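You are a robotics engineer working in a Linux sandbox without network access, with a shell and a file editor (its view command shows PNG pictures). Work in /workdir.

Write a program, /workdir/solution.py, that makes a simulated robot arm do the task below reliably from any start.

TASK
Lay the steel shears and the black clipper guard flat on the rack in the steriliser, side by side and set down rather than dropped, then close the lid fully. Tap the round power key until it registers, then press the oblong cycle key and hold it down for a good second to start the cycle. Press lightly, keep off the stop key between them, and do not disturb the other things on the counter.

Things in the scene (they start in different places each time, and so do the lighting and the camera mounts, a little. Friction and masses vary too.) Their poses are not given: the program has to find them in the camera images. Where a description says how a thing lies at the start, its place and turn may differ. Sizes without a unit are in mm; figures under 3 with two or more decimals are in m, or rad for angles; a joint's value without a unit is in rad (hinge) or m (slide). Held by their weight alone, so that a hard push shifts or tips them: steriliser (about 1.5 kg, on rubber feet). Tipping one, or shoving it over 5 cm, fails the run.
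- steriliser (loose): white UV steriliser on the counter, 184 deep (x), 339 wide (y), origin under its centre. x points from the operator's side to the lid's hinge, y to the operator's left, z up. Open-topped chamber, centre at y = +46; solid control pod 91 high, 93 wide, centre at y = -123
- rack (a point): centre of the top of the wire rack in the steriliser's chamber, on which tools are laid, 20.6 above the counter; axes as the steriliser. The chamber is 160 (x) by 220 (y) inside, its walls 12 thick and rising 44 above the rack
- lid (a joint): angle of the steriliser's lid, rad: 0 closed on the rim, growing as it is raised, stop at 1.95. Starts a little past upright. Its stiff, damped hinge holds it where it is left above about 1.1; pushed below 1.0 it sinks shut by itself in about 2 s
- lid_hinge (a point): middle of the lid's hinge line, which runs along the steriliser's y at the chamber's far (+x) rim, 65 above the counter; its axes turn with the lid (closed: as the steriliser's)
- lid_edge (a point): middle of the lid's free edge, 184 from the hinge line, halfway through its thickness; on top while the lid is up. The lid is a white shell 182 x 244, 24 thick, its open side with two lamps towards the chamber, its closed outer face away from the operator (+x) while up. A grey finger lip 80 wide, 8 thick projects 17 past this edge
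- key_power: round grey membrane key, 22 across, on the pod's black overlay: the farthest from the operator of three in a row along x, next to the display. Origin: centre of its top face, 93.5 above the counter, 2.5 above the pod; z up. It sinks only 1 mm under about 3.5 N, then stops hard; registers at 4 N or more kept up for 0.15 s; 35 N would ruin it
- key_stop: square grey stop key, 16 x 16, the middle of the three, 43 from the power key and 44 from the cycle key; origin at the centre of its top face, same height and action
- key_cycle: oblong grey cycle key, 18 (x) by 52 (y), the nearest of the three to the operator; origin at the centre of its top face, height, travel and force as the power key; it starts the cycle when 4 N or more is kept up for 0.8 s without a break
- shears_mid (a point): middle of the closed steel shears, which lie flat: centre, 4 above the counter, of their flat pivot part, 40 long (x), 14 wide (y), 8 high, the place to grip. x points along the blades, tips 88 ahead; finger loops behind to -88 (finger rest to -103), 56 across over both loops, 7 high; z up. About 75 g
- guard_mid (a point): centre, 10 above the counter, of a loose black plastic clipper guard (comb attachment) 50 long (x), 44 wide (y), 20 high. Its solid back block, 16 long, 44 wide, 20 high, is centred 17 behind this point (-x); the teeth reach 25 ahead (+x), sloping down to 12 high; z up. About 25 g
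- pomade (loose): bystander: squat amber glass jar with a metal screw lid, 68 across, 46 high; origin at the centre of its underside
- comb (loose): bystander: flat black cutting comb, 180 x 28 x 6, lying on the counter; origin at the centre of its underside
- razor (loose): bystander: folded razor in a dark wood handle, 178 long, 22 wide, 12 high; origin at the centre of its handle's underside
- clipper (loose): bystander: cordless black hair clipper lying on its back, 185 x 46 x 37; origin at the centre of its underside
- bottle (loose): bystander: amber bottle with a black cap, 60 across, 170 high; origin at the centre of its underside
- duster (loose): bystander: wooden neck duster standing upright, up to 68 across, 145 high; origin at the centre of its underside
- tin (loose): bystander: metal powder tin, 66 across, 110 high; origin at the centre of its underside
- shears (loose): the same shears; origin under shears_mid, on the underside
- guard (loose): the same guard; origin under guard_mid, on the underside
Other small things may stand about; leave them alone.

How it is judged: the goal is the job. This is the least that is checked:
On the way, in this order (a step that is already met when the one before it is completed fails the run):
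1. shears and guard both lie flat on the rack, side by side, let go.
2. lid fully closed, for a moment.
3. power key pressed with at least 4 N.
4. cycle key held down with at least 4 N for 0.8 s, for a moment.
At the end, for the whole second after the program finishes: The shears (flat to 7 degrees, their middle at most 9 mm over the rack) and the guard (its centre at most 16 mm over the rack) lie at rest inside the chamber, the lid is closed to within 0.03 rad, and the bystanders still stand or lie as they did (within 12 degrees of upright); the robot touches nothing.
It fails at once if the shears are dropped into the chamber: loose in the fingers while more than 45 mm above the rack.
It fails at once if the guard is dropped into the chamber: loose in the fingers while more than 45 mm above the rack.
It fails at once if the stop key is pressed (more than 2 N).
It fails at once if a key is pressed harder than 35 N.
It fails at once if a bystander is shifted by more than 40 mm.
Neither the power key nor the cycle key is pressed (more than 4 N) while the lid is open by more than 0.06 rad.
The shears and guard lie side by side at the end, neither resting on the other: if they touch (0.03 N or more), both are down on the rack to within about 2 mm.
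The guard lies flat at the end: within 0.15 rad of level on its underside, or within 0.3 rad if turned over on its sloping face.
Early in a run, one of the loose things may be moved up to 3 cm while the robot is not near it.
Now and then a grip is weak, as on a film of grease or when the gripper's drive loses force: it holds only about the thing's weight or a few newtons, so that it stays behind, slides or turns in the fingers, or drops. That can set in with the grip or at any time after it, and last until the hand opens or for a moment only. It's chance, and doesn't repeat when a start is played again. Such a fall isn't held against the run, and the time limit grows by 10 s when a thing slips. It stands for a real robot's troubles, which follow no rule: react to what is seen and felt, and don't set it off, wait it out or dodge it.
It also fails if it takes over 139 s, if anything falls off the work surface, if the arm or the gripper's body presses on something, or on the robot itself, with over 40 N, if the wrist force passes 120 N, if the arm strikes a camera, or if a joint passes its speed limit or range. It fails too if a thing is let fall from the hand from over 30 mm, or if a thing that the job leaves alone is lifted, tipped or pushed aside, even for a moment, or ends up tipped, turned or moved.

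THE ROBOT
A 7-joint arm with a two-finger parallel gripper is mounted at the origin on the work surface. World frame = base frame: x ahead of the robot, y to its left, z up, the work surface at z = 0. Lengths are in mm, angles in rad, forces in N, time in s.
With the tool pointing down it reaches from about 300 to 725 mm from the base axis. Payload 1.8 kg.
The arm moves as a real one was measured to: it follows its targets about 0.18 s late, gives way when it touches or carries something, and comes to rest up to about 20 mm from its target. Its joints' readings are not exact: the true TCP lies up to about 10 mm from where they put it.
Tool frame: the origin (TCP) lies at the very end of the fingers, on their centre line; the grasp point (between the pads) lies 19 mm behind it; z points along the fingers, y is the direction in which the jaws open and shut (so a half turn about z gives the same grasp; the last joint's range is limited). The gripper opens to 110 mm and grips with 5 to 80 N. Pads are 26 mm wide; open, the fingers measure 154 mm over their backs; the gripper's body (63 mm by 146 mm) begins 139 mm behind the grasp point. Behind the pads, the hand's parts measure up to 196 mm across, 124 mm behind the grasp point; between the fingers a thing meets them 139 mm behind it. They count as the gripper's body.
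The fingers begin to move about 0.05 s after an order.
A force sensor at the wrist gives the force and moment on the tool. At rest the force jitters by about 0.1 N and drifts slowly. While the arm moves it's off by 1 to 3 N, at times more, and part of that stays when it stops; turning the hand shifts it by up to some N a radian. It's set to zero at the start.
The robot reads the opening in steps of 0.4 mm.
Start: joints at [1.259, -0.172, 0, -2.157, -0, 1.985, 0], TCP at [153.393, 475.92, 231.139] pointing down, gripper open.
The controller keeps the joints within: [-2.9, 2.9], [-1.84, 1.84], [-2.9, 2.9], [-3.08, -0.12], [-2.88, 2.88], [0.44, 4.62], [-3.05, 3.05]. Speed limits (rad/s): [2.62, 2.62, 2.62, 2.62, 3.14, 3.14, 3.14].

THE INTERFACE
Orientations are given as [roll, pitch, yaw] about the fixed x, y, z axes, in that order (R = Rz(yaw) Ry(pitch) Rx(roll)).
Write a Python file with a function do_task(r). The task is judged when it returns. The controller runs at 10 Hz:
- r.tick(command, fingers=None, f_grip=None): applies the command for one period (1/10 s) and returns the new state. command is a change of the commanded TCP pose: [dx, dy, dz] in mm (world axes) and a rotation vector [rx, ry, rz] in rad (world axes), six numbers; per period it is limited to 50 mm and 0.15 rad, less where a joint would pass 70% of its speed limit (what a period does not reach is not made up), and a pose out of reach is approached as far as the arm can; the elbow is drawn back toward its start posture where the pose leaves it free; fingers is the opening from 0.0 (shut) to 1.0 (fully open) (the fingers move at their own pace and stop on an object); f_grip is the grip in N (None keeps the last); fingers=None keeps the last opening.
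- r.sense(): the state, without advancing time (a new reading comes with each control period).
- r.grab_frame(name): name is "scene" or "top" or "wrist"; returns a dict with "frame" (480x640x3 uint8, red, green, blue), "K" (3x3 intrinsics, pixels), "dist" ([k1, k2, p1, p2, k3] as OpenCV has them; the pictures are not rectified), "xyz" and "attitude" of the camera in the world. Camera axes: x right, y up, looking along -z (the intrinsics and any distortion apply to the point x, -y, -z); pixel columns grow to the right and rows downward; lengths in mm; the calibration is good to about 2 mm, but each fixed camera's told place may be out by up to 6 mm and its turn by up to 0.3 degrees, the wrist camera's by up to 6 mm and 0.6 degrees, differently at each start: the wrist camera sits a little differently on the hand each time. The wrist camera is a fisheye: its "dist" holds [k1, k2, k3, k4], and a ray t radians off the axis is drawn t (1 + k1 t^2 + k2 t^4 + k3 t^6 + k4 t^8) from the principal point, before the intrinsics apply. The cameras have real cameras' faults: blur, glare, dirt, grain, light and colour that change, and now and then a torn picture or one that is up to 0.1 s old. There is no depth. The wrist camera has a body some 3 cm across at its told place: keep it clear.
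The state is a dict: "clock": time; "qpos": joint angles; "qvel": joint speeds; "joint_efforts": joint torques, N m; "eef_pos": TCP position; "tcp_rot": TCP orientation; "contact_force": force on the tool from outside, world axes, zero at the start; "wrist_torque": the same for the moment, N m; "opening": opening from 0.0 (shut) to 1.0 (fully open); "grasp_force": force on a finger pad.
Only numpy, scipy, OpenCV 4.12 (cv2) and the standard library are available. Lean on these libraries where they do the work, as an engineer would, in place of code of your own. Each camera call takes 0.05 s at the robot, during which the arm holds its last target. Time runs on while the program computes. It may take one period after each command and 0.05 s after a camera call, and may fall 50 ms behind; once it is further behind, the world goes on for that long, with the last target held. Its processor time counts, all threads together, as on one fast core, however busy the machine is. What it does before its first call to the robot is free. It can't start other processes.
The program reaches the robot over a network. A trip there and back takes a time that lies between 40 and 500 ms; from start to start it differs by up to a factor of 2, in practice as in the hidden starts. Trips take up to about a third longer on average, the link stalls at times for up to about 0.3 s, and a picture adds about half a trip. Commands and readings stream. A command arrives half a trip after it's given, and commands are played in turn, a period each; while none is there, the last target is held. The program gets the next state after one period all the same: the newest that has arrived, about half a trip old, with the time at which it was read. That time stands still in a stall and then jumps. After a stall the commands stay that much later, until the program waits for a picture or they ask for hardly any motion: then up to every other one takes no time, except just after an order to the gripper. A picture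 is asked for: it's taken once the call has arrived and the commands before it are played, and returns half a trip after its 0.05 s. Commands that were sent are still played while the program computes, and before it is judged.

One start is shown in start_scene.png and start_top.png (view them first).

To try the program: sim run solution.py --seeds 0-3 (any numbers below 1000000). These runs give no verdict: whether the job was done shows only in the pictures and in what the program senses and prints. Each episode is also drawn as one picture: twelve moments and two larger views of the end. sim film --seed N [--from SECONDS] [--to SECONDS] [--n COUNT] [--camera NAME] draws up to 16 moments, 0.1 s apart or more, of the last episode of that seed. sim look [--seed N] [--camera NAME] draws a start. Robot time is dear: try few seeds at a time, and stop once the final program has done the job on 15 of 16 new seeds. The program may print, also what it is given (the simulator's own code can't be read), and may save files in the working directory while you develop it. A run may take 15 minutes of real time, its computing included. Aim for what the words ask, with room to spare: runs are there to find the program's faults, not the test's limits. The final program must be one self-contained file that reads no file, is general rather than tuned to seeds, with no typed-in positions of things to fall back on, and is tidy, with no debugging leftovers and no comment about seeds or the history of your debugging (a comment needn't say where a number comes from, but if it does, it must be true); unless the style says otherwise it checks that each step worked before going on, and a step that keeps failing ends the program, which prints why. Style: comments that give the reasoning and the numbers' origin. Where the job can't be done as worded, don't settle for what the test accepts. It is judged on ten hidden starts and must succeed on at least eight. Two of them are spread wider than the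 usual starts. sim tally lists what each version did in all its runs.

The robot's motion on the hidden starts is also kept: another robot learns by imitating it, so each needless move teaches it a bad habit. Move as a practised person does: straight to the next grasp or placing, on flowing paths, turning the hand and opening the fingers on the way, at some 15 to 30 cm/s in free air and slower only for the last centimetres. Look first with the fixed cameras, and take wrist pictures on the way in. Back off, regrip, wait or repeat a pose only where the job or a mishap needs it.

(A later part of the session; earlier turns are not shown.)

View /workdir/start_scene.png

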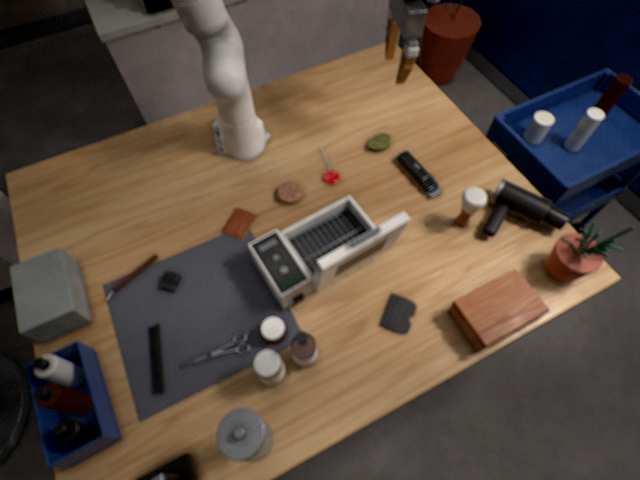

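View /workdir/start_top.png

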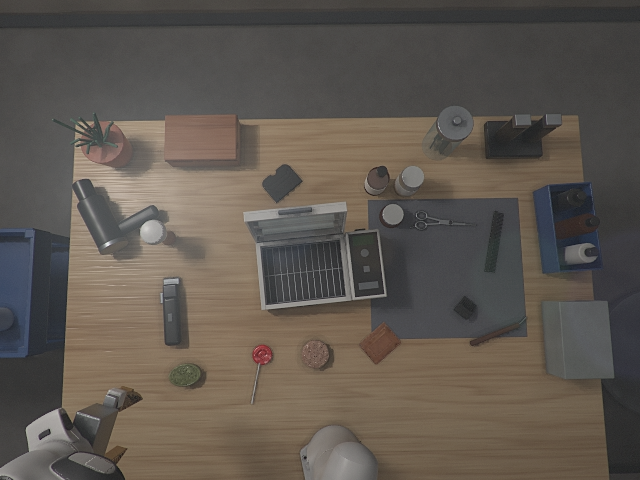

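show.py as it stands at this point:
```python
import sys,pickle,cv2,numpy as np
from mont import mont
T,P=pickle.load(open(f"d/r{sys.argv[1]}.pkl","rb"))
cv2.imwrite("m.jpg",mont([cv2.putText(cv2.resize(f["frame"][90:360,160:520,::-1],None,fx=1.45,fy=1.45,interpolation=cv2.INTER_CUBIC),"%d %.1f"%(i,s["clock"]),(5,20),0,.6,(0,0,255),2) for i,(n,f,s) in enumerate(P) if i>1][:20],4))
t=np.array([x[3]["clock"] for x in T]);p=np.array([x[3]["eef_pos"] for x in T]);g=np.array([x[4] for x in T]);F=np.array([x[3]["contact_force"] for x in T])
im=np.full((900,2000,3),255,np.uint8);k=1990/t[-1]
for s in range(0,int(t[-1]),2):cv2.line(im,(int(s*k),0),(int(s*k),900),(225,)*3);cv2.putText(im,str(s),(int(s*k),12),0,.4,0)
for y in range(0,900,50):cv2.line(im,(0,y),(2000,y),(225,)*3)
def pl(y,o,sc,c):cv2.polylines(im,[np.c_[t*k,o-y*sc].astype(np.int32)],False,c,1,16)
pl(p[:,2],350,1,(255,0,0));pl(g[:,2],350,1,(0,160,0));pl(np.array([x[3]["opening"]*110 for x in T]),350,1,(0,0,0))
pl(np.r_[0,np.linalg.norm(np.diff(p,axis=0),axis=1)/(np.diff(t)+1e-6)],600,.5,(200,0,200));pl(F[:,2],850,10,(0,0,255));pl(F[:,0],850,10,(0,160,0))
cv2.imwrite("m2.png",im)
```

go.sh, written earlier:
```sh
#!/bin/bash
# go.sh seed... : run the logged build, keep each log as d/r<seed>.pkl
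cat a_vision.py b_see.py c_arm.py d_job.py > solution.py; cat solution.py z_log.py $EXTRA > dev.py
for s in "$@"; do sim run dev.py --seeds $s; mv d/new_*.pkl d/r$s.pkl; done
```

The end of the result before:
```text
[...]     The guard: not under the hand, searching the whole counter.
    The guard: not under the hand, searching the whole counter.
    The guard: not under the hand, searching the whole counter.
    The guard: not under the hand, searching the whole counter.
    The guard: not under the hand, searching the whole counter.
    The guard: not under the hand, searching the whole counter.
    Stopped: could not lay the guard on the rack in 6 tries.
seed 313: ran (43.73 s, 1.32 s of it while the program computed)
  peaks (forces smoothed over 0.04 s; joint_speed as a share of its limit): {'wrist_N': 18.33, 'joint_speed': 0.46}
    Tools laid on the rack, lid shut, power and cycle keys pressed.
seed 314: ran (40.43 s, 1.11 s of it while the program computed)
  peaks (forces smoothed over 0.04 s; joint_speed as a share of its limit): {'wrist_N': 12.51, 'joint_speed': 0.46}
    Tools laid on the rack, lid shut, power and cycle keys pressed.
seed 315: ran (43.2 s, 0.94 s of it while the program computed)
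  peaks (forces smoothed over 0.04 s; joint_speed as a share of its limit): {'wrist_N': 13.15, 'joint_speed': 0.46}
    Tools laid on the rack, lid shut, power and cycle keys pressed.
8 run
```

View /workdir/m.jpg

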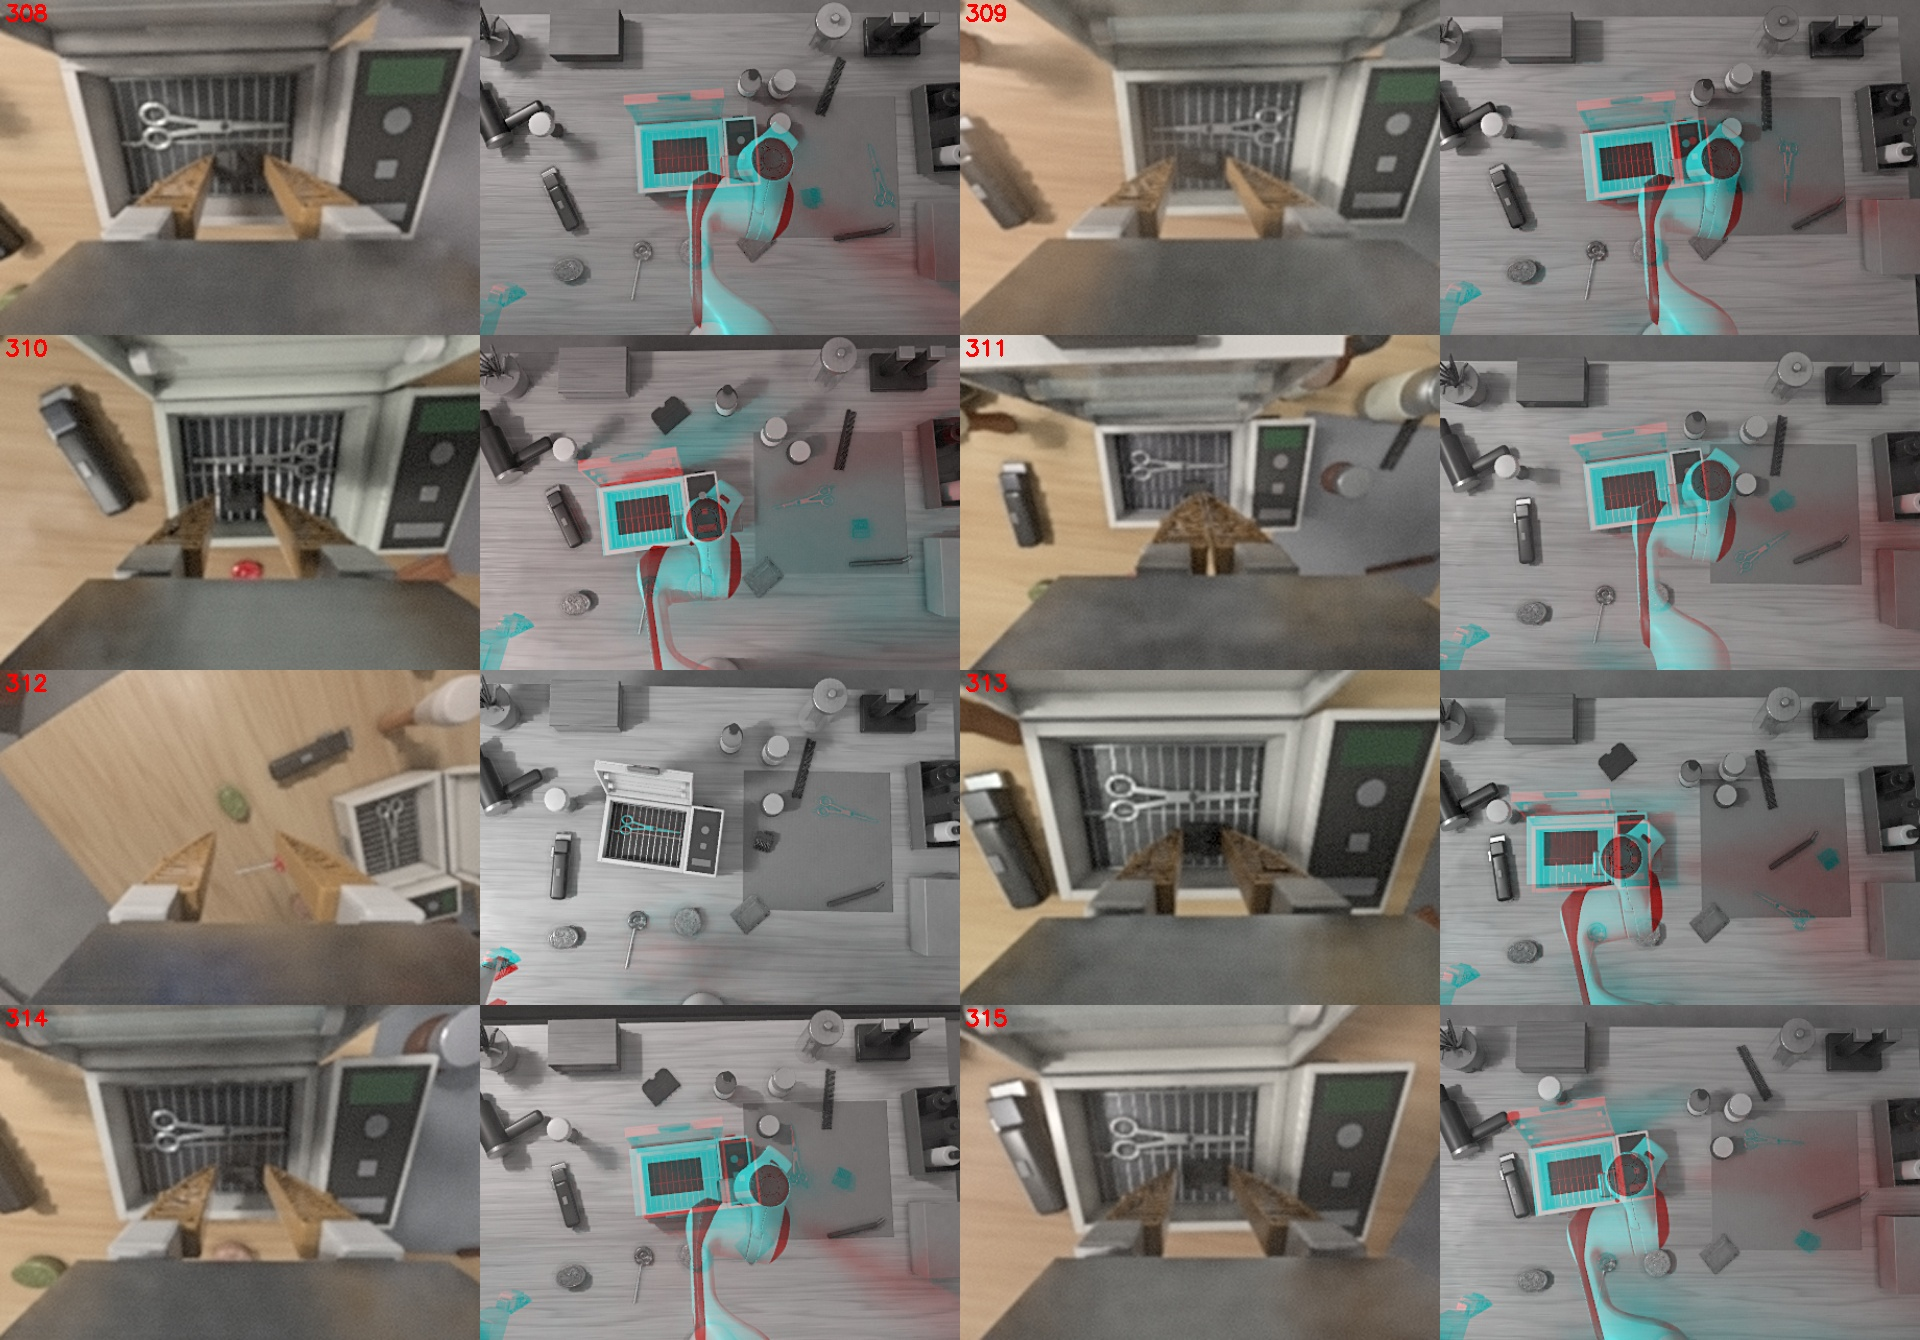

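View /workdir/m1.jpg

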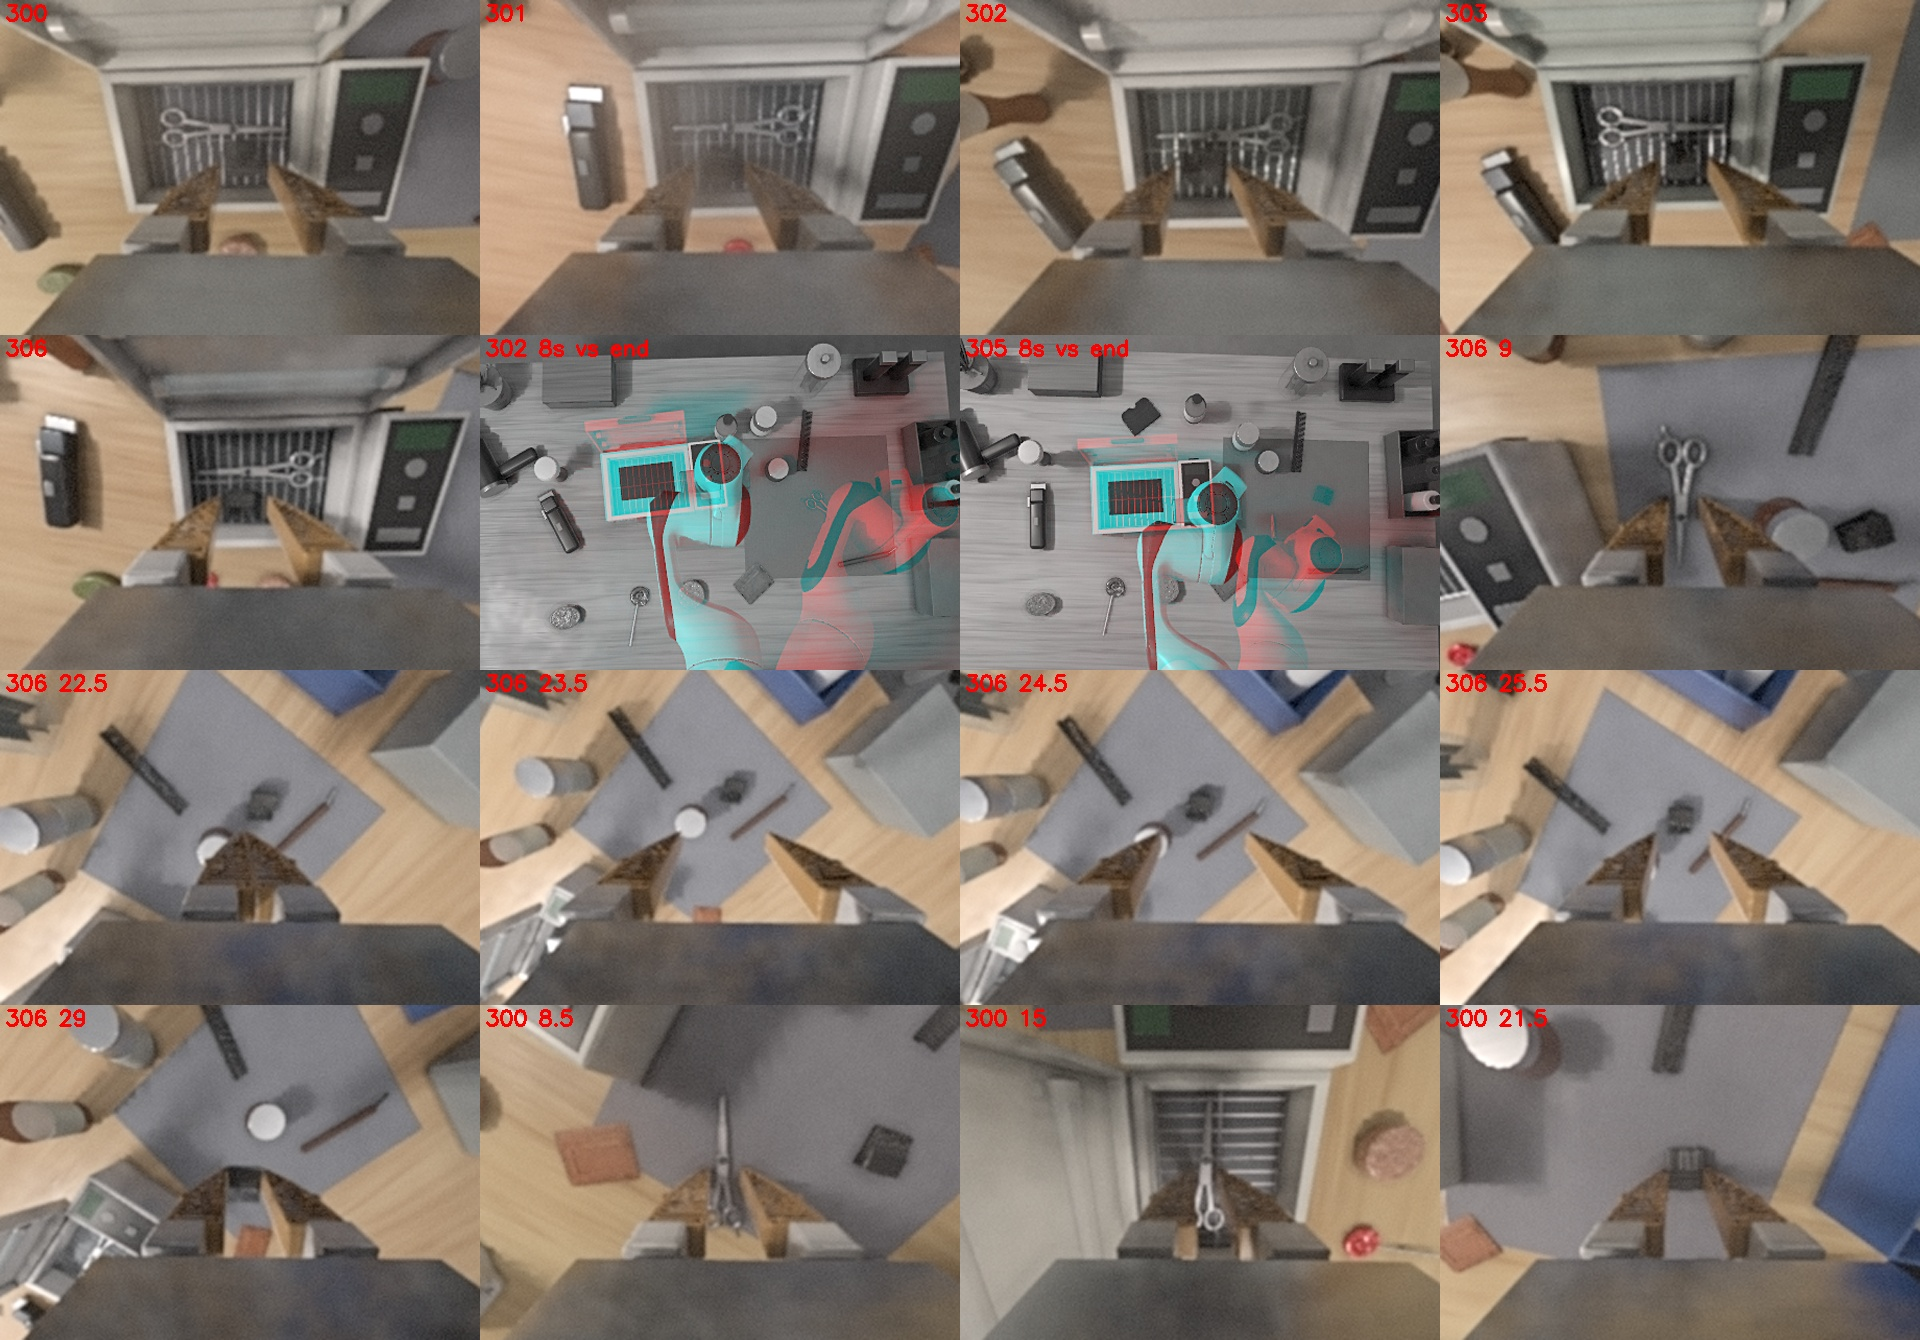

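```bash
cd /workdir && cp solution.py solution_v15of16.py && ./go.sh 312 2>&1 | tail -60; python3 show.py 312; wc -l *.py | tail -30
```

```bash
cd /workdir && cat solution.py | head -700
```

```text
      guard_on_steriliser None [496.17 127.25 0. -0.12 0. 0. ]
      lid_angle (1.76 0.74) 
      spot_guard (0.73 [ 673. -138. 0. -1.57 0. 0. ]) 
      update_steriliser False [496.17 127.25 0. -0.12]
      fit ([658.72 -97.36 0. 6.24 0. 0. ] 0.49) 
      fit ([542.17 179.51 20.6 -1.7 0. 0. ] 0.14) 
      spot_guard (0.62 [ 592. -147. 0. -1.4 0. 0. ]) 
      search_guard None 
      update_steriliser False [496.17 127.25 0. -0.12]
      fit ([ 688.77 -129.55 0. 4.74 0. 0. ] 0.62) 
      fit ([541.58 156.83 20.6 -1.72 0. 0. ] 0.27) 
      spot_guard (0.64 [ 598. -150. 0. 1.32 0. 0. ]) 
      search_guard None 
    The guard: not under the hand, searching the whole counter.
      lid_angle (1.76 0.75) 
      spot_guard (0.59 [ 490. -177. 0. -0.38 0. 0. ]) 
      guard_on_steriliser None [496.3 127.25 0. -0.12 0. 0. ]
      lid_angle (1.76 0.73) 
      spot_guard (0.71 [ 673. -138. 0. -1.57 0. 0. ]) 
      guard_on_steriliser None [496.12 127.32 0. -0.12 0. 0. ]
      lid_angle (1.76 0.74) 
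      spot_guard (0.72 [ 673. -138. 0. -1.57 0. 0. ]) 
      update_steriliser False [496.23 127.3 0. -0.12]
      fit ([ 717.87 -141.91 0. 6.24 0. 0. ] 0.60) 
      fit ([524.02 188.13 20.6 -1.12 0. 0. ] 0.12) 
      spot_guard (0.58 [ 595. -147. 0. 1.49 0. 0. ]) 
      search_guard None 
      update_steriliser False [496.23 127.3 0. -0.12]
      fit ([ 688.34 -129.59 0. 4.67 0. 0. ] 0.64) 
      fit ([541.56 155.42 20.6 -1.73 0. 0. ] 0.29) 
      spot_guard (0.67 [ 598. -150. 0. -1.57 0. 0. ]) 
      search_guard None 
    The guard: not under the hand, searching the whole counter.
      lid_angle (1.76 0.73) 
      spot_guard (0.59 [ 490. -177. 0. -0.38 0. 0. ]) 
      guard_on_steriliser None [496.12 127.32 0. -0.12 0. 0. ]
      lid_angle (1.76 0.74) 
      spot_guard (0.72 [ 673. -138. 0. -1.57 0. 0. ]) 
      guard_on_steriliser None [496.17 127.25 0. -0.12 0. 0. ]
      lid_angle (1.76 0.73) 
      spot_guard (0.73 [ 673. -138. 0. -1.57 0. 0. ]) 
      update_steriliser False [496.07 127.33 0. -0.12]
      fit ([ 689.9 -112.15 0. 1.5 0. 0. ] 0.55) 
      fit ([519.6 174. 20.6 -1.4 0. 0. ] 0.15) 
      spot_guard (0.60 [ 592. -147. 0. -1.4 0. 0. ]) 
      search_guard None 
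      update_steriliser False [496.07 127.33 0. -0.12]
      fit ([ 671.04 -128.99 0. 4.71 0. 0. ] 0.55) 
      fit ([541.23 157.05 20.6 -1.72 0. 0. ] 0.31) 
      spot_guard (0.59 [ 601. -150. 0. -1.57 0. 0. ]) 
      search_guard None 
    The guard: not under the hand, searching the whole counter.
      lid_angle (1.76 0.73) 
      spot_guard (0.59 [ 490. -177. 0. -0.38 0. 0. ]) 
      guard_on_steriliser None [496.12 127.32 0. -0.12 0. 0. ]
      lid_angle (1.76 0.73) 
      spot_guard (0.73 [ 673. -138. 0. -1.57 0. 0. ]) 
    Stopped: could not lay the guard on the rack in 6 tries.
seed 312 drawn, picture: /workdir/pics/film_69_312.png
1 run
    10 f0.py
     1 f1.py
     1 f2.py
     7 f3.py
     8 f4.py
    12 fin.py
    26 fit.py
    44 fit2.py
    11 kin.py
     8 mont.py
     6 p1.py
    48 p2.py
    29 plib.py
  1184 s2.py
    14 sheet.py
    12 show.py
  1231 solution.py
  1231 solution_v15of16.py
    26 t1.py
    15 t10.py
    35 t2.py
    10 t3.py
    23 t4.py
    11 t5.py
    13 t6.py
    17 t7.py
    10 t8.py
    15 t9.py
    40 z_log.py
  6624 total
```

```text
"""Load a UV steriliser with shears and a clipper guard, shut it and start its cycle.

The fixed cameras say roughly where things are. Their errors and the arm's add up to some
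20 mm, and a thing may be moved meanwhile, so every grasp, placing and key press is aimed
with one wrist picture taken on the way in. Heights are found by touch.

Units: mm, rad, N, s. Sizes of things come from the task description unless marked "measured",
which means read off the robot's own pictures or logs. Margins, speeds and weights are choices.
"""
from collections import namedtuple
from copy import copy
from itertools import product

import cv2
import numpy as np
from scipy import fft
from scipy.interpolate import BSpline
from scipy.optimize import minimize
from scipy.spatial.transform import Rotation

cv2.setNumThreads(1)  # all threads' time is counted, so more of them only add overhead
UP = np.array([0.0, 0.0, 1.0])


class Failure(Exception):
    """A step that cannot be completed; the message says why."""


def wrap(angle, period=2 * np.pi):
    return (angle + period / 2) % period - period / 2


def turn(yaw):
    c, s = np.cos(yaw), np.sin(yaw)
    return np.array([[c, -s, 0], [s, c, 0], [0, 0, 1]])


def attitude(pose):
    """Rotation of a pose [x, y, z, yaw, pitch, roll]."""
    return Rotation.from_euler("ZYX", pose[3:]).as_matrix()


def to_world(pose, points):
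    return np.asarray(points, float) @ attitude(pose).T + pose[:3]


def to_local(pose, points):
    return (np.asarray(points, float) - pose[:3]) @ attitude(pose)


def level(point, yaw):
    return np.r_[point, yaw, 0.0, 0.0]


# ---------------------------------------------------------------------------------------
# Edge models. Colours and brightness change with the light, outlines do not. A model has
# one row per edge point: position, tangent, and a sign: +1 if the left of the tangent (the
# inside of an anticlockwise outline) is the brighter side, -1 if the darker, 0 if either.
# ---------------------------------------------------------------------------------------

def line(a, b, sign=0, step=3.0):
    a, b = np.array(a, float), np.array(b, float)
    length = np.linalg.norm(b - a)
    n = max(1, round(length / step))
    points = a + (np.arange(n)[:, None] + 0.5) / n * (b - a)
    return np.c_[points, np.tile(np.r_[(b - a) / length, sign], (n, 1))]


def rectangle(x0, x1, y0, y1, z, sign=0, step=3.0):
    c = [(x0, y0, z), (x1, y0, z), (x1, y1, z), (x0, y1, z)]
    return np.vstack([line(c[i - 1], c[i], sign, step) for i in range(4)])


def ellipse(x, y, z, rx, ry, sign=0, step=3.0):
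    t = np.linspace(0, 2 * np.pi, round(np.pi * (rx + ry) / step), endpoint=False)
    tangent = np.c_[-rx * np.sin(t), ry * np.cos(t), 0 * t]
    tangent /= np.linalg.norm(tangent, axis=1, keepdims=True)
    return np.c_[x + rx * np.cos(t), y + ry * np.sin(t), z + 0 * t, tangent, sign + 0 * t]


def unsigned(edges):
    return edges * [1, 1, 1, 1, 1, 1, 0]


def shears_edges():
    """The loops and shanks show as light ridges and the screw as a dark spot; the flat blades
    may be lighter or darker than their ground. Taper, shanks, loops and screw are measured."""
    parts = [ellipse(12, 0, 8, 5, 5, -1)]
    for side, loop_x in ((1, -69), (-1, -72)):
        parts += [line((20, 5.5 * side, 6), (88, 3 * side, 6), 0, 4),
                  line((-20, 7 * side, 7), (4, 7 * side, 7)),
                  line((-20, 7.5 * side, 6), (-54, 14 * side, 6), side, 4),
                  line((-28, 2.5 * side, 6), (-56, 7.5 * side, 6), -side, 4),
                  ellipse(loop_x, 14.7 * side, 5, 17, 14, 1, 4),
                  ellipse(loop_x, 14.7 * side, 5, 11.5, 8.5, -1, 2.5)]
    return np.vstack(parts)


RACK_Z, RIM_Z, POD_Z, KEY_Z = 20.6, 65.0, 91.0, 93.5
CHAMBER_Y, POD_Y = 46.0, -123.0
CHAMBER_HALF = np.array([80.0, 110.0])
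STOP_X = -14.0  # measured
POWER_X, CYCLE_X = STOP_X + 43, STOP_X - 44
HINGE = np.array([92.0, CHAMBER_Y, RIM_Z])

SHEARS_EDGES = shears_edges()
SHEARS_SURROUND = np.vstack([line((x0, y0 * side, 0), (x1, y1 * side, 0), 0, 6) for side in (1, -1)
                             for x0, y0, x1, y1 in ((100, 0, 95, 17), (95, 17, -30, 24),
                                                    (-30, 24, -70, 45), (-70, 45, -118, 25))])
GUARD_EDGES = rectangle(-25, 25, -22, 22, 17, -1, 2)
# The pod's top about its own centre: black overlay (172 x 80, measured) and the three keys.
POD_EDGES = np.vstack([rectangle(-86, 86, -40, 40, POD_Z, -1, 5),
                       ellipse(POWER_X, 0, KEY_Z, 11, 11, 1),
                       rectangle(STOP_X - 8, STOP_X + 8, -8, 8, KEY_Z, 1),
                       rectangle(CYCLE_X - 9, CYCLE_X + 9, -26, 26, KEY_Z, 1)])

# The round bystanders that stand among the tools and are tall enough to meet the hand.
# Against wood, bare metal stands out best in blue light and black in red.
RED, BLUE = 0, 2
Jar = namedtuple("Jar", "radius height channel edges")
JARS = (Jar(33, 110, BLUE, ellipse(0, 0, 110, 32, 32, 1)),  # tin: bright lid
        Jar(34, 46, BLUE, ellipse(0, 0, 46, 31, 31, 1)),  # pomade: bright lid
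        Jar(30, 170, RED, ellipse(0, 0, 170, 13, 13, -1)))  # bottle: black cap (radii measured)


def soft_gradient(image, sigma, floor):
    """Gradient of log brightness, squashed to below unit length so that a faint edge counts
    nearly as much as a glaring one. floor is the slope per pixel that counts 0.7."""
    smooth = np.log(cv2.GaussianBlur(image, (0, 0), sigma) + 12)  # 12: damps grain in the dark
    gx, gy = (cv2.Scharr(smooth, cv2.CV_32F, i, 1 - i, scale=1 / 32) for i in (1, 0))
    size = np.sqrt(gx * gx + gy * gy + floor ** 2)
    return cv2.merge([gx / size, gy / size])


class View:
    """One picture with its camera's pose."""

    def __init__(self, shot):
        self.rgb = shot["frame"]
        self.grey = cv2.cvtColor(self.rgb, cv2.COLOR_RGB2GRAY).astype(np.float32)
        self.gradient = soft_gradient(self.grey, 0.6, 0.05)
        self.K, self.dist = np.array(shot["K"]), np.array(shot["dist"])
        self.origin = np.array(shot["xyz"], float)
        self.axes = Rotation.from_euler("xyz", shot["attitude"]).as_matrix() * [1, -1, -1]
        self.clear = np.ones_like(self.grey)  # 0 where the hand hides the scene

    def in_colour(self, channel):
        """The same view by one colour channel alone."""
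        view = copy(self)
        view.grey = self.rgb[..., channel].astype(np.float32)
        view.gradient = soft_gradient(view.grey, 0.6, 0.05)
        return view

    def project(self, points):
        """Pixels of world points. OpenCV's projectPoints also builds Jacobians, too slow
        for whole maps while the robot waits."""
        p = (np.asarray(points) - self.origin) @ self.axes
        x, y, z = p[..., 0], p[..., 1], p[..., 2]
        if len(self.dist) == 4:
            r = np.hypot(x, y) + 1e-9
            t = np.arctan2(r, z)
            scale = t * np.polyval(np.r_[self.dist[::-1], 1], t * t) / r
            u, v = x * scale, y * scale
        else:
            k1, k2, p1, p2, k3 = self.dist
            x, y = x / z, y / z
            r2 = x * x + y * y
            scale = 1 + r2 * (k1 + r2 * (k2 + r2 * k3)) + 2 * p1 * y + 2 * p2 * x
            u, v = x * scale + p2 * r2, y * scale + p1 * r2
        return np.stack([u * self.K[0, 0] + self.K[0, 2], v * self.K[1, 1] + self.K[1, 2]], -1)

    def sample(self, image, points, interpolation=cv2.INTER_LINEAR):
        """Values of an image of this view's size at world points."""
        at = self.project(points).astype(np.float32)
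        values = cv2.remap(image, at.reshape(-1, at.shape[-2], 2), None, interpolation,
                           borderMode=cv2.BORDER_REPLICATE)
        return values.reshape(at.shape[:-1])

    def score(self, edges, pose):
        """How well the model's visible edges match the picture: 0 by chance, 1 at best."""
        ends = self.project(to_world(pose, [edges[:, :3], edges[:, :3] + edges[:, 3:6]]))
        at, along = ends[:1].astype(np.float32), ends[1] - ends[0]
        along /= np.linalg.norm(along, axis=1, keepdims=True) + 1e-9
        g = cv2.remap(self.gradient, at, None, cv2.INTER_LINEAR)[0]
        seen = cv2.remap(self.clear, at, None, cv2.INTER_LINEAR)[0]
        across = g[:, 0] * along[:, 1] - g[:, 1] * along[:, 0]
        match = np.where(edges[:, 6], edges[:, 6] * across, 2 * across ** 2 - (g * g).sum(1))
        return float(match @ seen / max(seen.sum(), 0.6 * len(edges)))  # a scrap proves little

    def refine(self, edges, pose, steps):
        """Climb to the best nearby pose. steps: first step of each pose entry, 0 to fix it."""
        basis = np.diag(np.asarray(steps, float))[np.nonzero(steps)]
        start = np.vstack([np.zeros(len(basis)), np.eye(len(basis))])
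        best = minimize(lambda x: -self.score(edges, pose + x @ basis), start[0],
                        method="Nelder-Mead",
                        options=dict(initial_simplex=start, xatol=0.08, fatol=1e-3, maxfev=200))
        return pose + best.x @ basis, -best.fun

    def sweep(self, edges, centre, half, cell, yaws):
        """Score a level model at every yaw and every place of a grid (centre +- half, at
        centre's height), by FFT correlation on the picture redrawn from straight above.
        Returns the grid's points and, for each, the best score and its yaw."""
        reach = int(np.hypot(edges[:, 0], edges[:, 1]).max() / cell) + 2
        nx, ny = (np.broadcast_to(half, 2) / cell).astype(int) + reach
        x, y = np.meshgrid(np.arange(-nx, nx + 1) * cell, np.arange(-ny, ny + 1) * cell)
        grid = np.dstack([x, y, 0 * x]) + centre
        at = self.project(grid + UP * edges[:, 2].mean()).astype(np.float32)
        flat = cv2.remap(self.grey, at, None, cv2.INTER_CUBIC, borderMode=cv2.BORDER_REPLICATE)
        # Directions are complex numbers: squaring one forgets which side is the brighter.
        g = soft_gradient(flat.clip(0), 0.6, 0.04).view(np.complex64)[..., 0]
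        g = g * cv2.remap(self.clear, at, None, cv2.INTER_LINEAR)
        shape = [fft.next_fast_len(n) for n in g.shape]
        spectra = fft.fft2([g, g * g], shape)
        place, normal = edges[:, :2] @ [1, 1j] / cell, 1j * (edges[:, 3:5] @ [1, 1j])
        inner = np.s_[reach:g.shape[0] - reach, reach:g.shape[1] - reach]
        sign = edges[:, 6]
        layer = (sign == 0).astype(int)
        scores = []
        for spin in np.exp(1j * np.asarray(yaws)):
            p, n = place * spin, normal * spin
            cells = np.rint(p.imag).astype(int), np.rint(p.real).astype(int)
            stamp = np.zeros([2, *shape], np.complex64)
            np.add.at(stamp, (layer, *cells), np.where(sign, sign * n, n * n))
            scores.append(fft.ifft2((spectra * fft.fft2(stamp).conj()).sum(0)).real[inner])
        scores = np.array(scores) / len(edges)
        return grid[inner], scores.max(0), np.asarray(yaws)[scores.argmax(0)]

    def find(self, edges, centre, half, cell, yaws):
        """The best level pose of a model near centre, and its score."""
        grid, scores, yaw = self.sweep(edges, centre, half, cell, yaws)
        best = peak(scores)
        return self.refine(edges, level(grid[best], yaw[best]), [1.5, 1.5, 0, 0.03, 0, 0])


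def peak(scores):
    return np.unravel_index(scores.argmax(), scores.shape)


def peaks(scores, count):
    """Indices of the highest local maxima, at least 8 cells apart."""
    tops = np.argwhere(scores == cv2.dilate(scores, np.ones((17, 17))))
    return [tuple(i) for i in tops[np.argsort(-scores[tuple(tops.T)])[:count]]]


def fan(middle, half, step):
    """Yaws to try: middle +- half."""
    return middle + np.arange(-half, half + 1e-6, step)


def texture_map(view):
    """0 on plain ground to 1 where there is fine detail well above the picture's grain."""
    log = np.log(view.grey + 12)
    detail = cv2.GaussianBlur(np.abs(log - cv2.GaussianBlur(log, (0, 0), 1.2)), (0, 0), 1.0)
    return detail ** 2 / (detail ** 2 + (2 * np.median(detail[::4, ::4]) + 0.01) ** 2)


def spot_shears(view, centre, half, allowed):
    """The best (score, pose) for the shears anywhere in a wide area. Some lights make
    the steel as grey as the mat, and clutter then matches the edges as well as it does, so a
    candidate also has to be rich in detail and have plain ground all round."""
    grid, scores, yaw = view.sweep(SHEARS_EDGES, centre, half, 2.5, fan(0, np.pi, 0.07))
    texture, found = texture_map(view), []
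    for i in peaks(scores * allowed(grid), 50):
        pose = level(grid[i], yaw[i])
        on, around = (view.sample(texture, to_world(pose, part[:, :3])).mean()
                      for part in (SHEARS_EDGES, SHEARS_SURROUND))
        found.append((scores[i] + 0.5 * (on - around), pose))
    return max(found, key=lambda candidate: candidate[0])


def spot_guard(views, centre, half, allowed):
    """The best (score, pose) for the guard on the counter: a dark, colourless square with lighter
    ground all round. The views are taken together, since glare can wash it out in any one."""
    ring = cv2.circle(np.zeros((31, 31), np.uint8), (15, 15), 15, 1)  # 45 mm: past its corners
    total = 0
    for view in views:
        grid, scores, yaw = view.sweep(GUARD_EDGES, centre, half, 3, fan(0, np.pi / 2, 0.17))
        colours = [view.sample(c, grid + 14 * UP) for c in cv2.split(view.rgb + np.float32(12))]
        light = np.log(np.max(colours, axis=0))
        contrast = cv2.erode(cv2.blur(light, (7, 7)), ring) - cv2.blur(light, (11, 11))
        red, blue = (cv2.blur(colours[c], (9, 9)) for c in (RED, BLUE))
        tint = (np.abs(np.log(red / blue)) - 0.2).clip(0)  # 0.2 is allowed for the light's colour
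        total += cv2.dilate(scores + contrast.clip(-1, 0.45) - 2 * tint, np.ones((3, 3))) / len(views)
    best = peak(total * allowed(grid))
    return total[best], level(grid[best], yaw[best])


def spot_change(before, after, points):
    """How much darker points have become between two pictures of a fixed camera. Each
    picture comes with the steriliser's pose in it, and the points are in its frame."""
    old, new = (np.log(12 + view.sample(cv2.GaussianBlur(view.grey, (0, 0), 1), to_world(pose, points)))
                for view, pose in (before, after))
    return old - new - np.median(old - new)


def spot_jar(top, scene, jar, centre, half):
    """A jar's top lines up in both cameras only at its own height, which tells them apart."""
    grid, above, _ = top.in_colour(jar.channel).sweep(jar.edges, centre, half, 3, [0])
    _, aslant, _ = scene.in_colour(jar.channel).sweep(jar.edges, centre, half, 3, [0])
    return grid[peak(above.clip(0) * cv2.dilate(aslant, np.ones((5, 5))))]


def find_steriliser(view, centre, half, yaws, free_height=False):
    """The steriliser's pose from its pod, sought around centre, and the match's score."""
    pod, score = view.find(POD_EDGES, centre, half, 3.5, yaws)
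    if free_height:  # close up, the pod's apparent size corrects the camera's told height
        pod, score = view.refine(POD_EDGES, pod, [1, 1, 4, 0.01, 0, 0])
< truncated lines 308-408 >
...y = np.meshgrid(*[np.arange(-size, size + 1, dtype=np.float32)] * 2)
        grid = near[:3] + np.dstack([x, y, 0 * x + 17])
        flat = np.log(12 + self.sample(self.grey, grid, cv2.INTER_CUBIC).clip(0))
        flat = np.tanh((flat - cv2.GaussianBlur(flat, (0, 0), 1.8)) / 0.025)  # faint counts too
        flat *= self.sample(self.clear, grid)  # the fingers' ribs are a grating as well
        carrier = np.exp(2j * np.pi * y / 5.1).astype(np.complex64)

        def at(image, dx, dy=0):
            return image[32 + dy:dy - 32, 32 + dx:dx - 32]

        def fits(yaw):
            spin = cv2.getRotationMatrix2D((size, size), np.degrees(yaw), 1)
            detail = cv2.warpAffine(flat, spin, x.shape, flags=cv2.INTER_CUBIC)
            wave = cv2.blur((detail * carrier).view(np.float32).reshape(*x.shape, 2), (9, 45))
            grating = cv2.blur(cv2.magnitude(*cv2.split(wave)), (17, 1))
            across = cv2.blur(detail, (1, 41))
            ends = np.abs(np.gradient(across, axis=1))
            sides = np.abs(np.gradient(cv2.blur(detail, (21, 1)), axis=0))
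            for way in (1, -1):
                score = (2 * at(grating, 12 * way) - at(grating, -14 * way) - 0.3 * at(across, -9 * way)
                         + 0.15 * (at(ends, -25 * way) + at(ends, 0)
                                   + at(sides, -14 * way, 22) + at(sides, -14 * way, -22)))
                i = peak(score * at(np.hypot(x, y) <= half, 0))
                place = near[:3] + turn(yaw) @ [at(x, 0)[i], at(y, 0)[i], 0]
                yield level(place, yaw + np.pi * (way < 0)), float(score[i])

        def best(yaws):
            return max((fit for yaw in yaws for fit in fits(yaw)), key=lambda fit: fit[1])

        return best(fan(best(np.arange(0, np.pi, 0.1))[0][3], 0.1, 0.033))

    def shears_in_hand(self, expected):
        """The shears' pose in the hand's frame. A weak grip lets them slide along the pads and
        swing loops down; the expected pose stands unless another fits far better. Only their
        lengthwise edges count, since the rack's wires behind them run across."""
        edges = unsigned(SHEARS_EDGES[np.abs(SHEARS_EDGES[:, 3]) > 0.5])

        def fit(slide, swing):
            pose = np.r_[4 * UP, expected[3], swing, 0]
            pose[:3] = to_world(pose, [(expected[0] + slide) * np.cos(expected[3]), 0, -4])
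            placed = np.c_[to_world(pose, edges[:, :3]), edges[:, 3:6] @ attitude(pose).T, edges[:, 6]]
            return max(self.score(placed, self.hand + [0, 0, 0, skew, 0, 0])
                       for skew in (-0.02, 0, 0.02)), pose

        as_gripped = max(fit(slide, 0)[0] for slide in (-3, 0, 3))
        if as_gripped > 0.2:
            return expected
        score, pose = max((fit(slide, swing) for slide in range(-15, 16, 5)
                           for swing in np.arange(0, -1.6, -0.15)), key=lambda fit: fit[0])
        return pose if score > 1.6 * max(as_gripped, 0.03) else expected


# ---------------------------------------------------------------------------------------
# The arm
# ---------------------------------------------------------------------------------------

PERIOD = 0.1
# Franka's modified DH table (a, d, sign of the twist); with the TCP 348.3 past the last
# joint it reproduces the reported pose.
LINKS = ((0, 333, 0), (0, 0, -1), (0, 316, 1), (82.5, 0, 1), (-82.5, 384, -1), (0, 0, 1), (88, 0, 1))
TOOL_LENGTH = 348.3
ELBOW_PULL = 0.087  # measured: share of the elbow's swing taken back each period
# The arm acts as springs at the TCP and in the joints pulling against dry friction and a
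# steady load. Values fitted to logged moves, in SI units.
TCP_SPRING = np.diag([300.0, 300, 300, 5.2, 5.2, 5.2])
JOINT_SPRING = np.diag([92.0, 69, 116, 58, 81, 58, 23])
FRICTION = np.array([0.44, 0.94, 0.47, 1.83, 1.67, 2.29, 0.55])
STEADY_LOAD = np.array([0.34, 1.36, -0.29, -0.75, -0.34, 0.1, -0.08])
STIFFNESS = 0.65  # N/mm pressing down; measured 0.5 to 0.8, depending on the reach
LAG_TICKS = 6  # from a command to its effect in the readings: a trip plus the arm's 0.18 s

FREE_SPEED, NEAR_SPEED, TOUCH_SPEED = 280.0, 180.0, 30.0
ACCELERATION = 600.0
MM_PER_RAD = 210.0  # weighs turning against travel: 1.3 rad/s at most, within the joints' 70%
WEIGHT = np.array([1, 1, 1, MM_PER_RAD, MM_PER_RAD, MM_PER_RAD])


def kinematics(q):
    """TCP position, hand rotation and Jacobian."""
    frame, axes, joints = np.eye(4), [], []
    for (a, d, s), angle in zip(LINKS, q):
        c, cos, sin = 1 - abs(s), np.cos(angle), np.sin(angle)
        frame = frame @ [[cos, -sin, 0, a], [sin * c, cos * c, -s, -d * s],
                         [sin * s, cos * s, c, d * c], [0, 0, 0, 1]]
        axes.append(frame[:3, 2])
        joints.append(frame[:3, 3])
    tcp = frame[:3, 3] + TOOL_LENGTH * frame[:3, 2]
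    return tcp, frame[:3, :3] @ FLIP, np.c_[np.cross(axes, tcp - joints), axes].T


def rotation_between(start, end):
    return Rotation.from_matrix(end @ start.T).as_rotvec()


def curve(poses, count):
    """A path from the first pose to the last that rounds off the corners between."""
    degree = min(2, len(poses) - 1)
    knots = np.r_[[0] * degree, np.linspace(0, 1, len(poses) - degree + 1), [1] * degree]
    return BSpline(knots, np.array(poses), degree)(np.linspace(0, 1, count))


def raised(pose, height):
    return pose + np.r_[height * UP, 0, 0, 0]


def easing(fast, slow, last):
    """Speeds along a path: fast, then slow for its last so many mm."""
    return lambda to_go: np.interp(to_go, [last, last + (fast - slow) / 4], [slow, fast])


class Arm:
    """Makes the hand follow planned paths to a few millimetres in spite of its friction."""

    def __init__(self, robot):
        self.robot, self.state = robot, robot.sense()
        self.q = np.array(self.state["qpos"])
        self.goal = level(self.position, self.state["tcp_rot"][2])  # where the hand should be
        self.sent = self.position, attitude(self.goal)  # the controller's target
        self.slide = np.zeros(7)  # which way each joint last moved, -1 to 1
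        self.trim = np.zeros(6)  # what the friction model misses, learnt on the way
        self.trail = [(self.goal, self.trim)] * 2 * LAG_TICKS
        self.gap_order, self.grip = STROKE, 30.0
        self.free_air = [0.0] * 11
        self.mounts = []

    @property
    def position(self):
        return np.array(self.state["eef_pos"])

    @property
    def push(self):
        """Upward force on the hand, over what the drifting sensor last read in free air."""
        return self.state["contact_force"][2] - np.median(self.free_air)

    @property
    def gap(self):
        return self.state["opening"] * STROKE

    @property
    def velocity(self):
        return kinematics(self.state["qpos"])[2][:3] @ self.state["qvel"]

    def step(self, goal, learn=False):
        """One period towards goal. The target leads it by the springs' stretch that just
        overcomes each joint's friction, so the hand does not stop short."""
        rotation, before = attitude(goal), self.q
        for pull in (ELBOW_PULL, 0):
            tcp, now, jacobian = kinematics(self.q)
            inverse = np.linalg.pinv(jacobian)
            self.q = (self.q + inverse @ np.r_[goal[:3] - tcp, rotation_between(now, rotation)]
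                      - pull * self.q[2] * (np.eye(7) - inverse @ jacobian)[:, 2])
        self.slide = np.clip(self.slide + ((self.q - before) / 0.004).clip(-0.7, 0.7), -1, 1)
        metric = jacobian / np.c_[[1000, 1000, 1000, 1, 1, 1]]
        stretch = np.linalg.solve(metric.T @ TCP_SPRING @ metric + JOINT_SPRING,
                                  FRICTION * self.slide - STEADY_LOAD)
        lead = jacobian @ stretch + self.trim
        target = goal[:3] + lead[:3], Rotation.from_rotvec(lead[3:]).as_matrix() @ rotation
        change = np.r_[target[0] - self.sent[0], rotation_between(self.sent[1], target[1])]
        self.state = self.robot.tick(change, self.gap_order / STROKE, self.grip)
        self.goal, self.sent = goal, target
        self.trail = self.trail[1:] + [(goal, self.trim)]
        if learn:
            self.learn_trim()
            self.free_air = self.free_air[1:] + [self.state["contact_force"][2]]

    def learn_trim(self):
        """The readings' delay varies, so only the miss across the recent path is used. It is
        set against the trim in force back then, which keeps the delay from causing swings."""
        goals = np.array([goal for goal, _ in self.trail[:-2]])
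        legs = np.diff(goals, axis=0)
        share = (((self.position - goals[:-1, :3]) * legs[:, :3]).sum(1)
                 / ((legs[:, :3] ** 2).sum(1) + 1e-6)).clip(0, 1)
        feet = goals[:-1] + share[:, None] * legs
        i = np.linalg.norm(feet[:, :3] - self.position, axis=1).argmin()
        actual = Rotation.from_euler("xyz", self.state["tcp_rot"]).as_matrix() @ FLIP
        miss = np.r_[feet[i, :3] - self.position, rotation_between(actual, attitude(feet[i]))]
        gain = 0.2 / (1 + (np.linalg.norm(legs[i] * WEIGHT) / 12) ** 4)  # fast: inertia, not bias
        limit = np.array([20, 20, 20, 0.05, 0.05, 0.05])
        self.trim = np.clip(self.trim + gain * (self.trail[i][1] + miss - self.trim), -limit, limit)

    def move(self, poses, speed=FREE_SPEED, stop=None, free_above=-np.inf):
        """Flow past the poses to the last one. speed is a number or a function of the way still
        to go. Returns True as soon as stop() does. Below the height free_above the hand may
        be touching something, so its errors there are not learnt from."""
        path = curve([self.goal, *poses], 120 * len(poses))
        legs = np.diff(path * WEIGHT, axis=0)
        length = np.linalg.norm(legs, axis=1) + 1e-9
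        bend = np.linalg.norm(np.diff(legs / length[:, None], axis=0), axis=1) / length[1:]
        to_go = length.sum() - np.r_[0, np.cumsum(length)]
        limit = np.minimum(speed(to_go) if callable(speed) else speed,
                           np.r_[0, np.sqrt(1.5 * ACCELERATION / (bend + 1e-9)), 0]) ** 2
        ramp = -2 * ACCELERATION * to_go  # v^2 = 2 a s, both ways
        limit = np.minimum(np.minimum.accumulate(limit - ramp) + ramp,
                           np.minimum.accumulate((limit + ramp)[::-1])[::-1] - ramp)
        pace = np.sqrt(limit.clip(1e-6))
        times = np.r_[0, np.cumsum(2 * length / (pace[1:] + pace[:-1]))]
        for t in np.linspace(0, times[-1], int(np.ceil(times[-1] / PERIOD)) + 1)[1:]:
            self.step(np.array([np.interp(t, times, column) for column in path.T]),
                      learn=self.position[2] > free_above)
            if stop and stop():
                return True
        return False

    def hold(self, ticks, stop=None):
        for _ in range(ticks):
            self.step(self.goal)
            if stop and stop():
                return True
        return False

    def touch_down(self, poses, doubt, abort=lambda: False):
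        """Come down along the poses, the last of which should just touch, give or take doubt.
        Ends resting lightly on whatever was met; returns whether something was."""
        end = poses[-1]

        def met():
            # Motion alone shifts the force by 3 N or so, so a small rise only counts if the
            # hand has also stalled at about the expected height.
            stalled = self.goal[2] + 2 < self.position[2] < end[2] + doubt + 2 and self.velocity[2] > -8
            limit = 1.5 if stalled else 5 if self.velocity[2] > -40 else 25  # a glancing blow passes
            return abort() or self.push > limit

        touched = (self.move([*poses[:-1], raised(end, -doubt - 2)],
                             easing(NEAR_SPEED, TOUCH_SPEED, 2 * doubt + 5), met, end[2] + doubt + 3)
                   or self.move([raised(end, -doubt - 20)], TOUCH_SPEED / 3, met, np.inf))
        if touched:
            self.relax()
        return touched

    def relax(self):
        """Take the load off a contact, all but 2 mm of spring."""
        self.step(raised(self.goal, self.position[2] - 2 - self.goal[2]))

    def look(self):
        shot = self.robot.grab_frame("wrist")
        self.state = self.robot.sense()
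        self.trail = [self.trail[-1]] * len(self.trail)  # every command has been played by now
        return WristView(shot, self.gap, self.mounts)


# ---------------------------------------------------------------------------------------
# The job
# ---------------------------------------------------------------------------------------

# ends: extent along its own x. grips: (turn of the hand from its x, width between the jaws,
# x of the place gripped); that place is a little towards the bulky end. match: the least
# score of a wrist fit that is believed (true ones measured above 0.6 and 0.73).
Tool = namedtuple("Tool", "name edges ends grips force match")
SHEARS = Tool("shears", SHEARS_EDGES, (-103, 88), ((0, 14, -3),), 36, 0.48)
GUARD = Tool("guard", GUARD_EDGES, (-25, 25), ((0, 44, -6), (np.pi / 2, 50, 0)), 30, 0.72)
Grasp = namedtuple("Grasp", "hand width gap")  # pose, tool's width there, opening on the way in

# Where to search: what the arm can reach with the hand down, and a margin.
WORKSPACE, WORKSPACE_HALF, REACH = np.array([460.0, 0, 0]), (290, 620), (270, 790)
JAW_MARGIN, TIGHT_MARGIN = 13, 8  # on each side of a tool; aim and tracking miss by about 3
HOVER_Z = 130  # fingertips for a wrist picture: above the tin (110) and the pod
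# A tool that slips from high up or at speed tumbles and flies far, so it is carried low and calmly.
CARRY_Z, CARRY_SPEED = 105, 220.0
# The shears only fit lengthwise. At this x the gripper's body (+-73) stays on the near side of
# the hinge, and the guard has 20 mm to spare on each side between the blades and the near wall.
SHEARS_X, GUARD_X = 18, -34
LID_STOP = 1.95
KEY_FORCE, KEY_SURE = 9.0, 6.0  # aimed for, and counted as pressed: 4 N plus the sensor's error
TRIES = 6


def box_distance(points, low, high):
    """Signed distance of points from an axis-aligned box."""
    beyond = np.maximum(np.array(low) - points, points - np.array(high))
    return np.linalg.norm(beyond.clip(0), axis=-1) + beyond.max(-1).clip(None, 0)


def shortfall(have, want):
    return max(0.0, want - have)


def at_height(pose, z):
    return raised(pose, z - pose[2])


class Job:
    def __init__(self, robot):
        self.robot, self.arm = robot, Arm(robot)
        self.home = self.arm.goal
        self.steriliser, self.lid, self.jars = None, LID_STOP, []
        self.first_top = None  # the top picture, and the steriliser's pose, before any loading
        self.poses = {}  # by name: where each tool was last known to be
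        self.found_empty = []  # places where the wrist looked for the present tool in vain
        # Height reported with the fingertips on the counter: measured 3 to 5, then learnt by touch.
        self.z_error, self.z_doubt = 4.0, 6.0

    # ----- the scene -----
```

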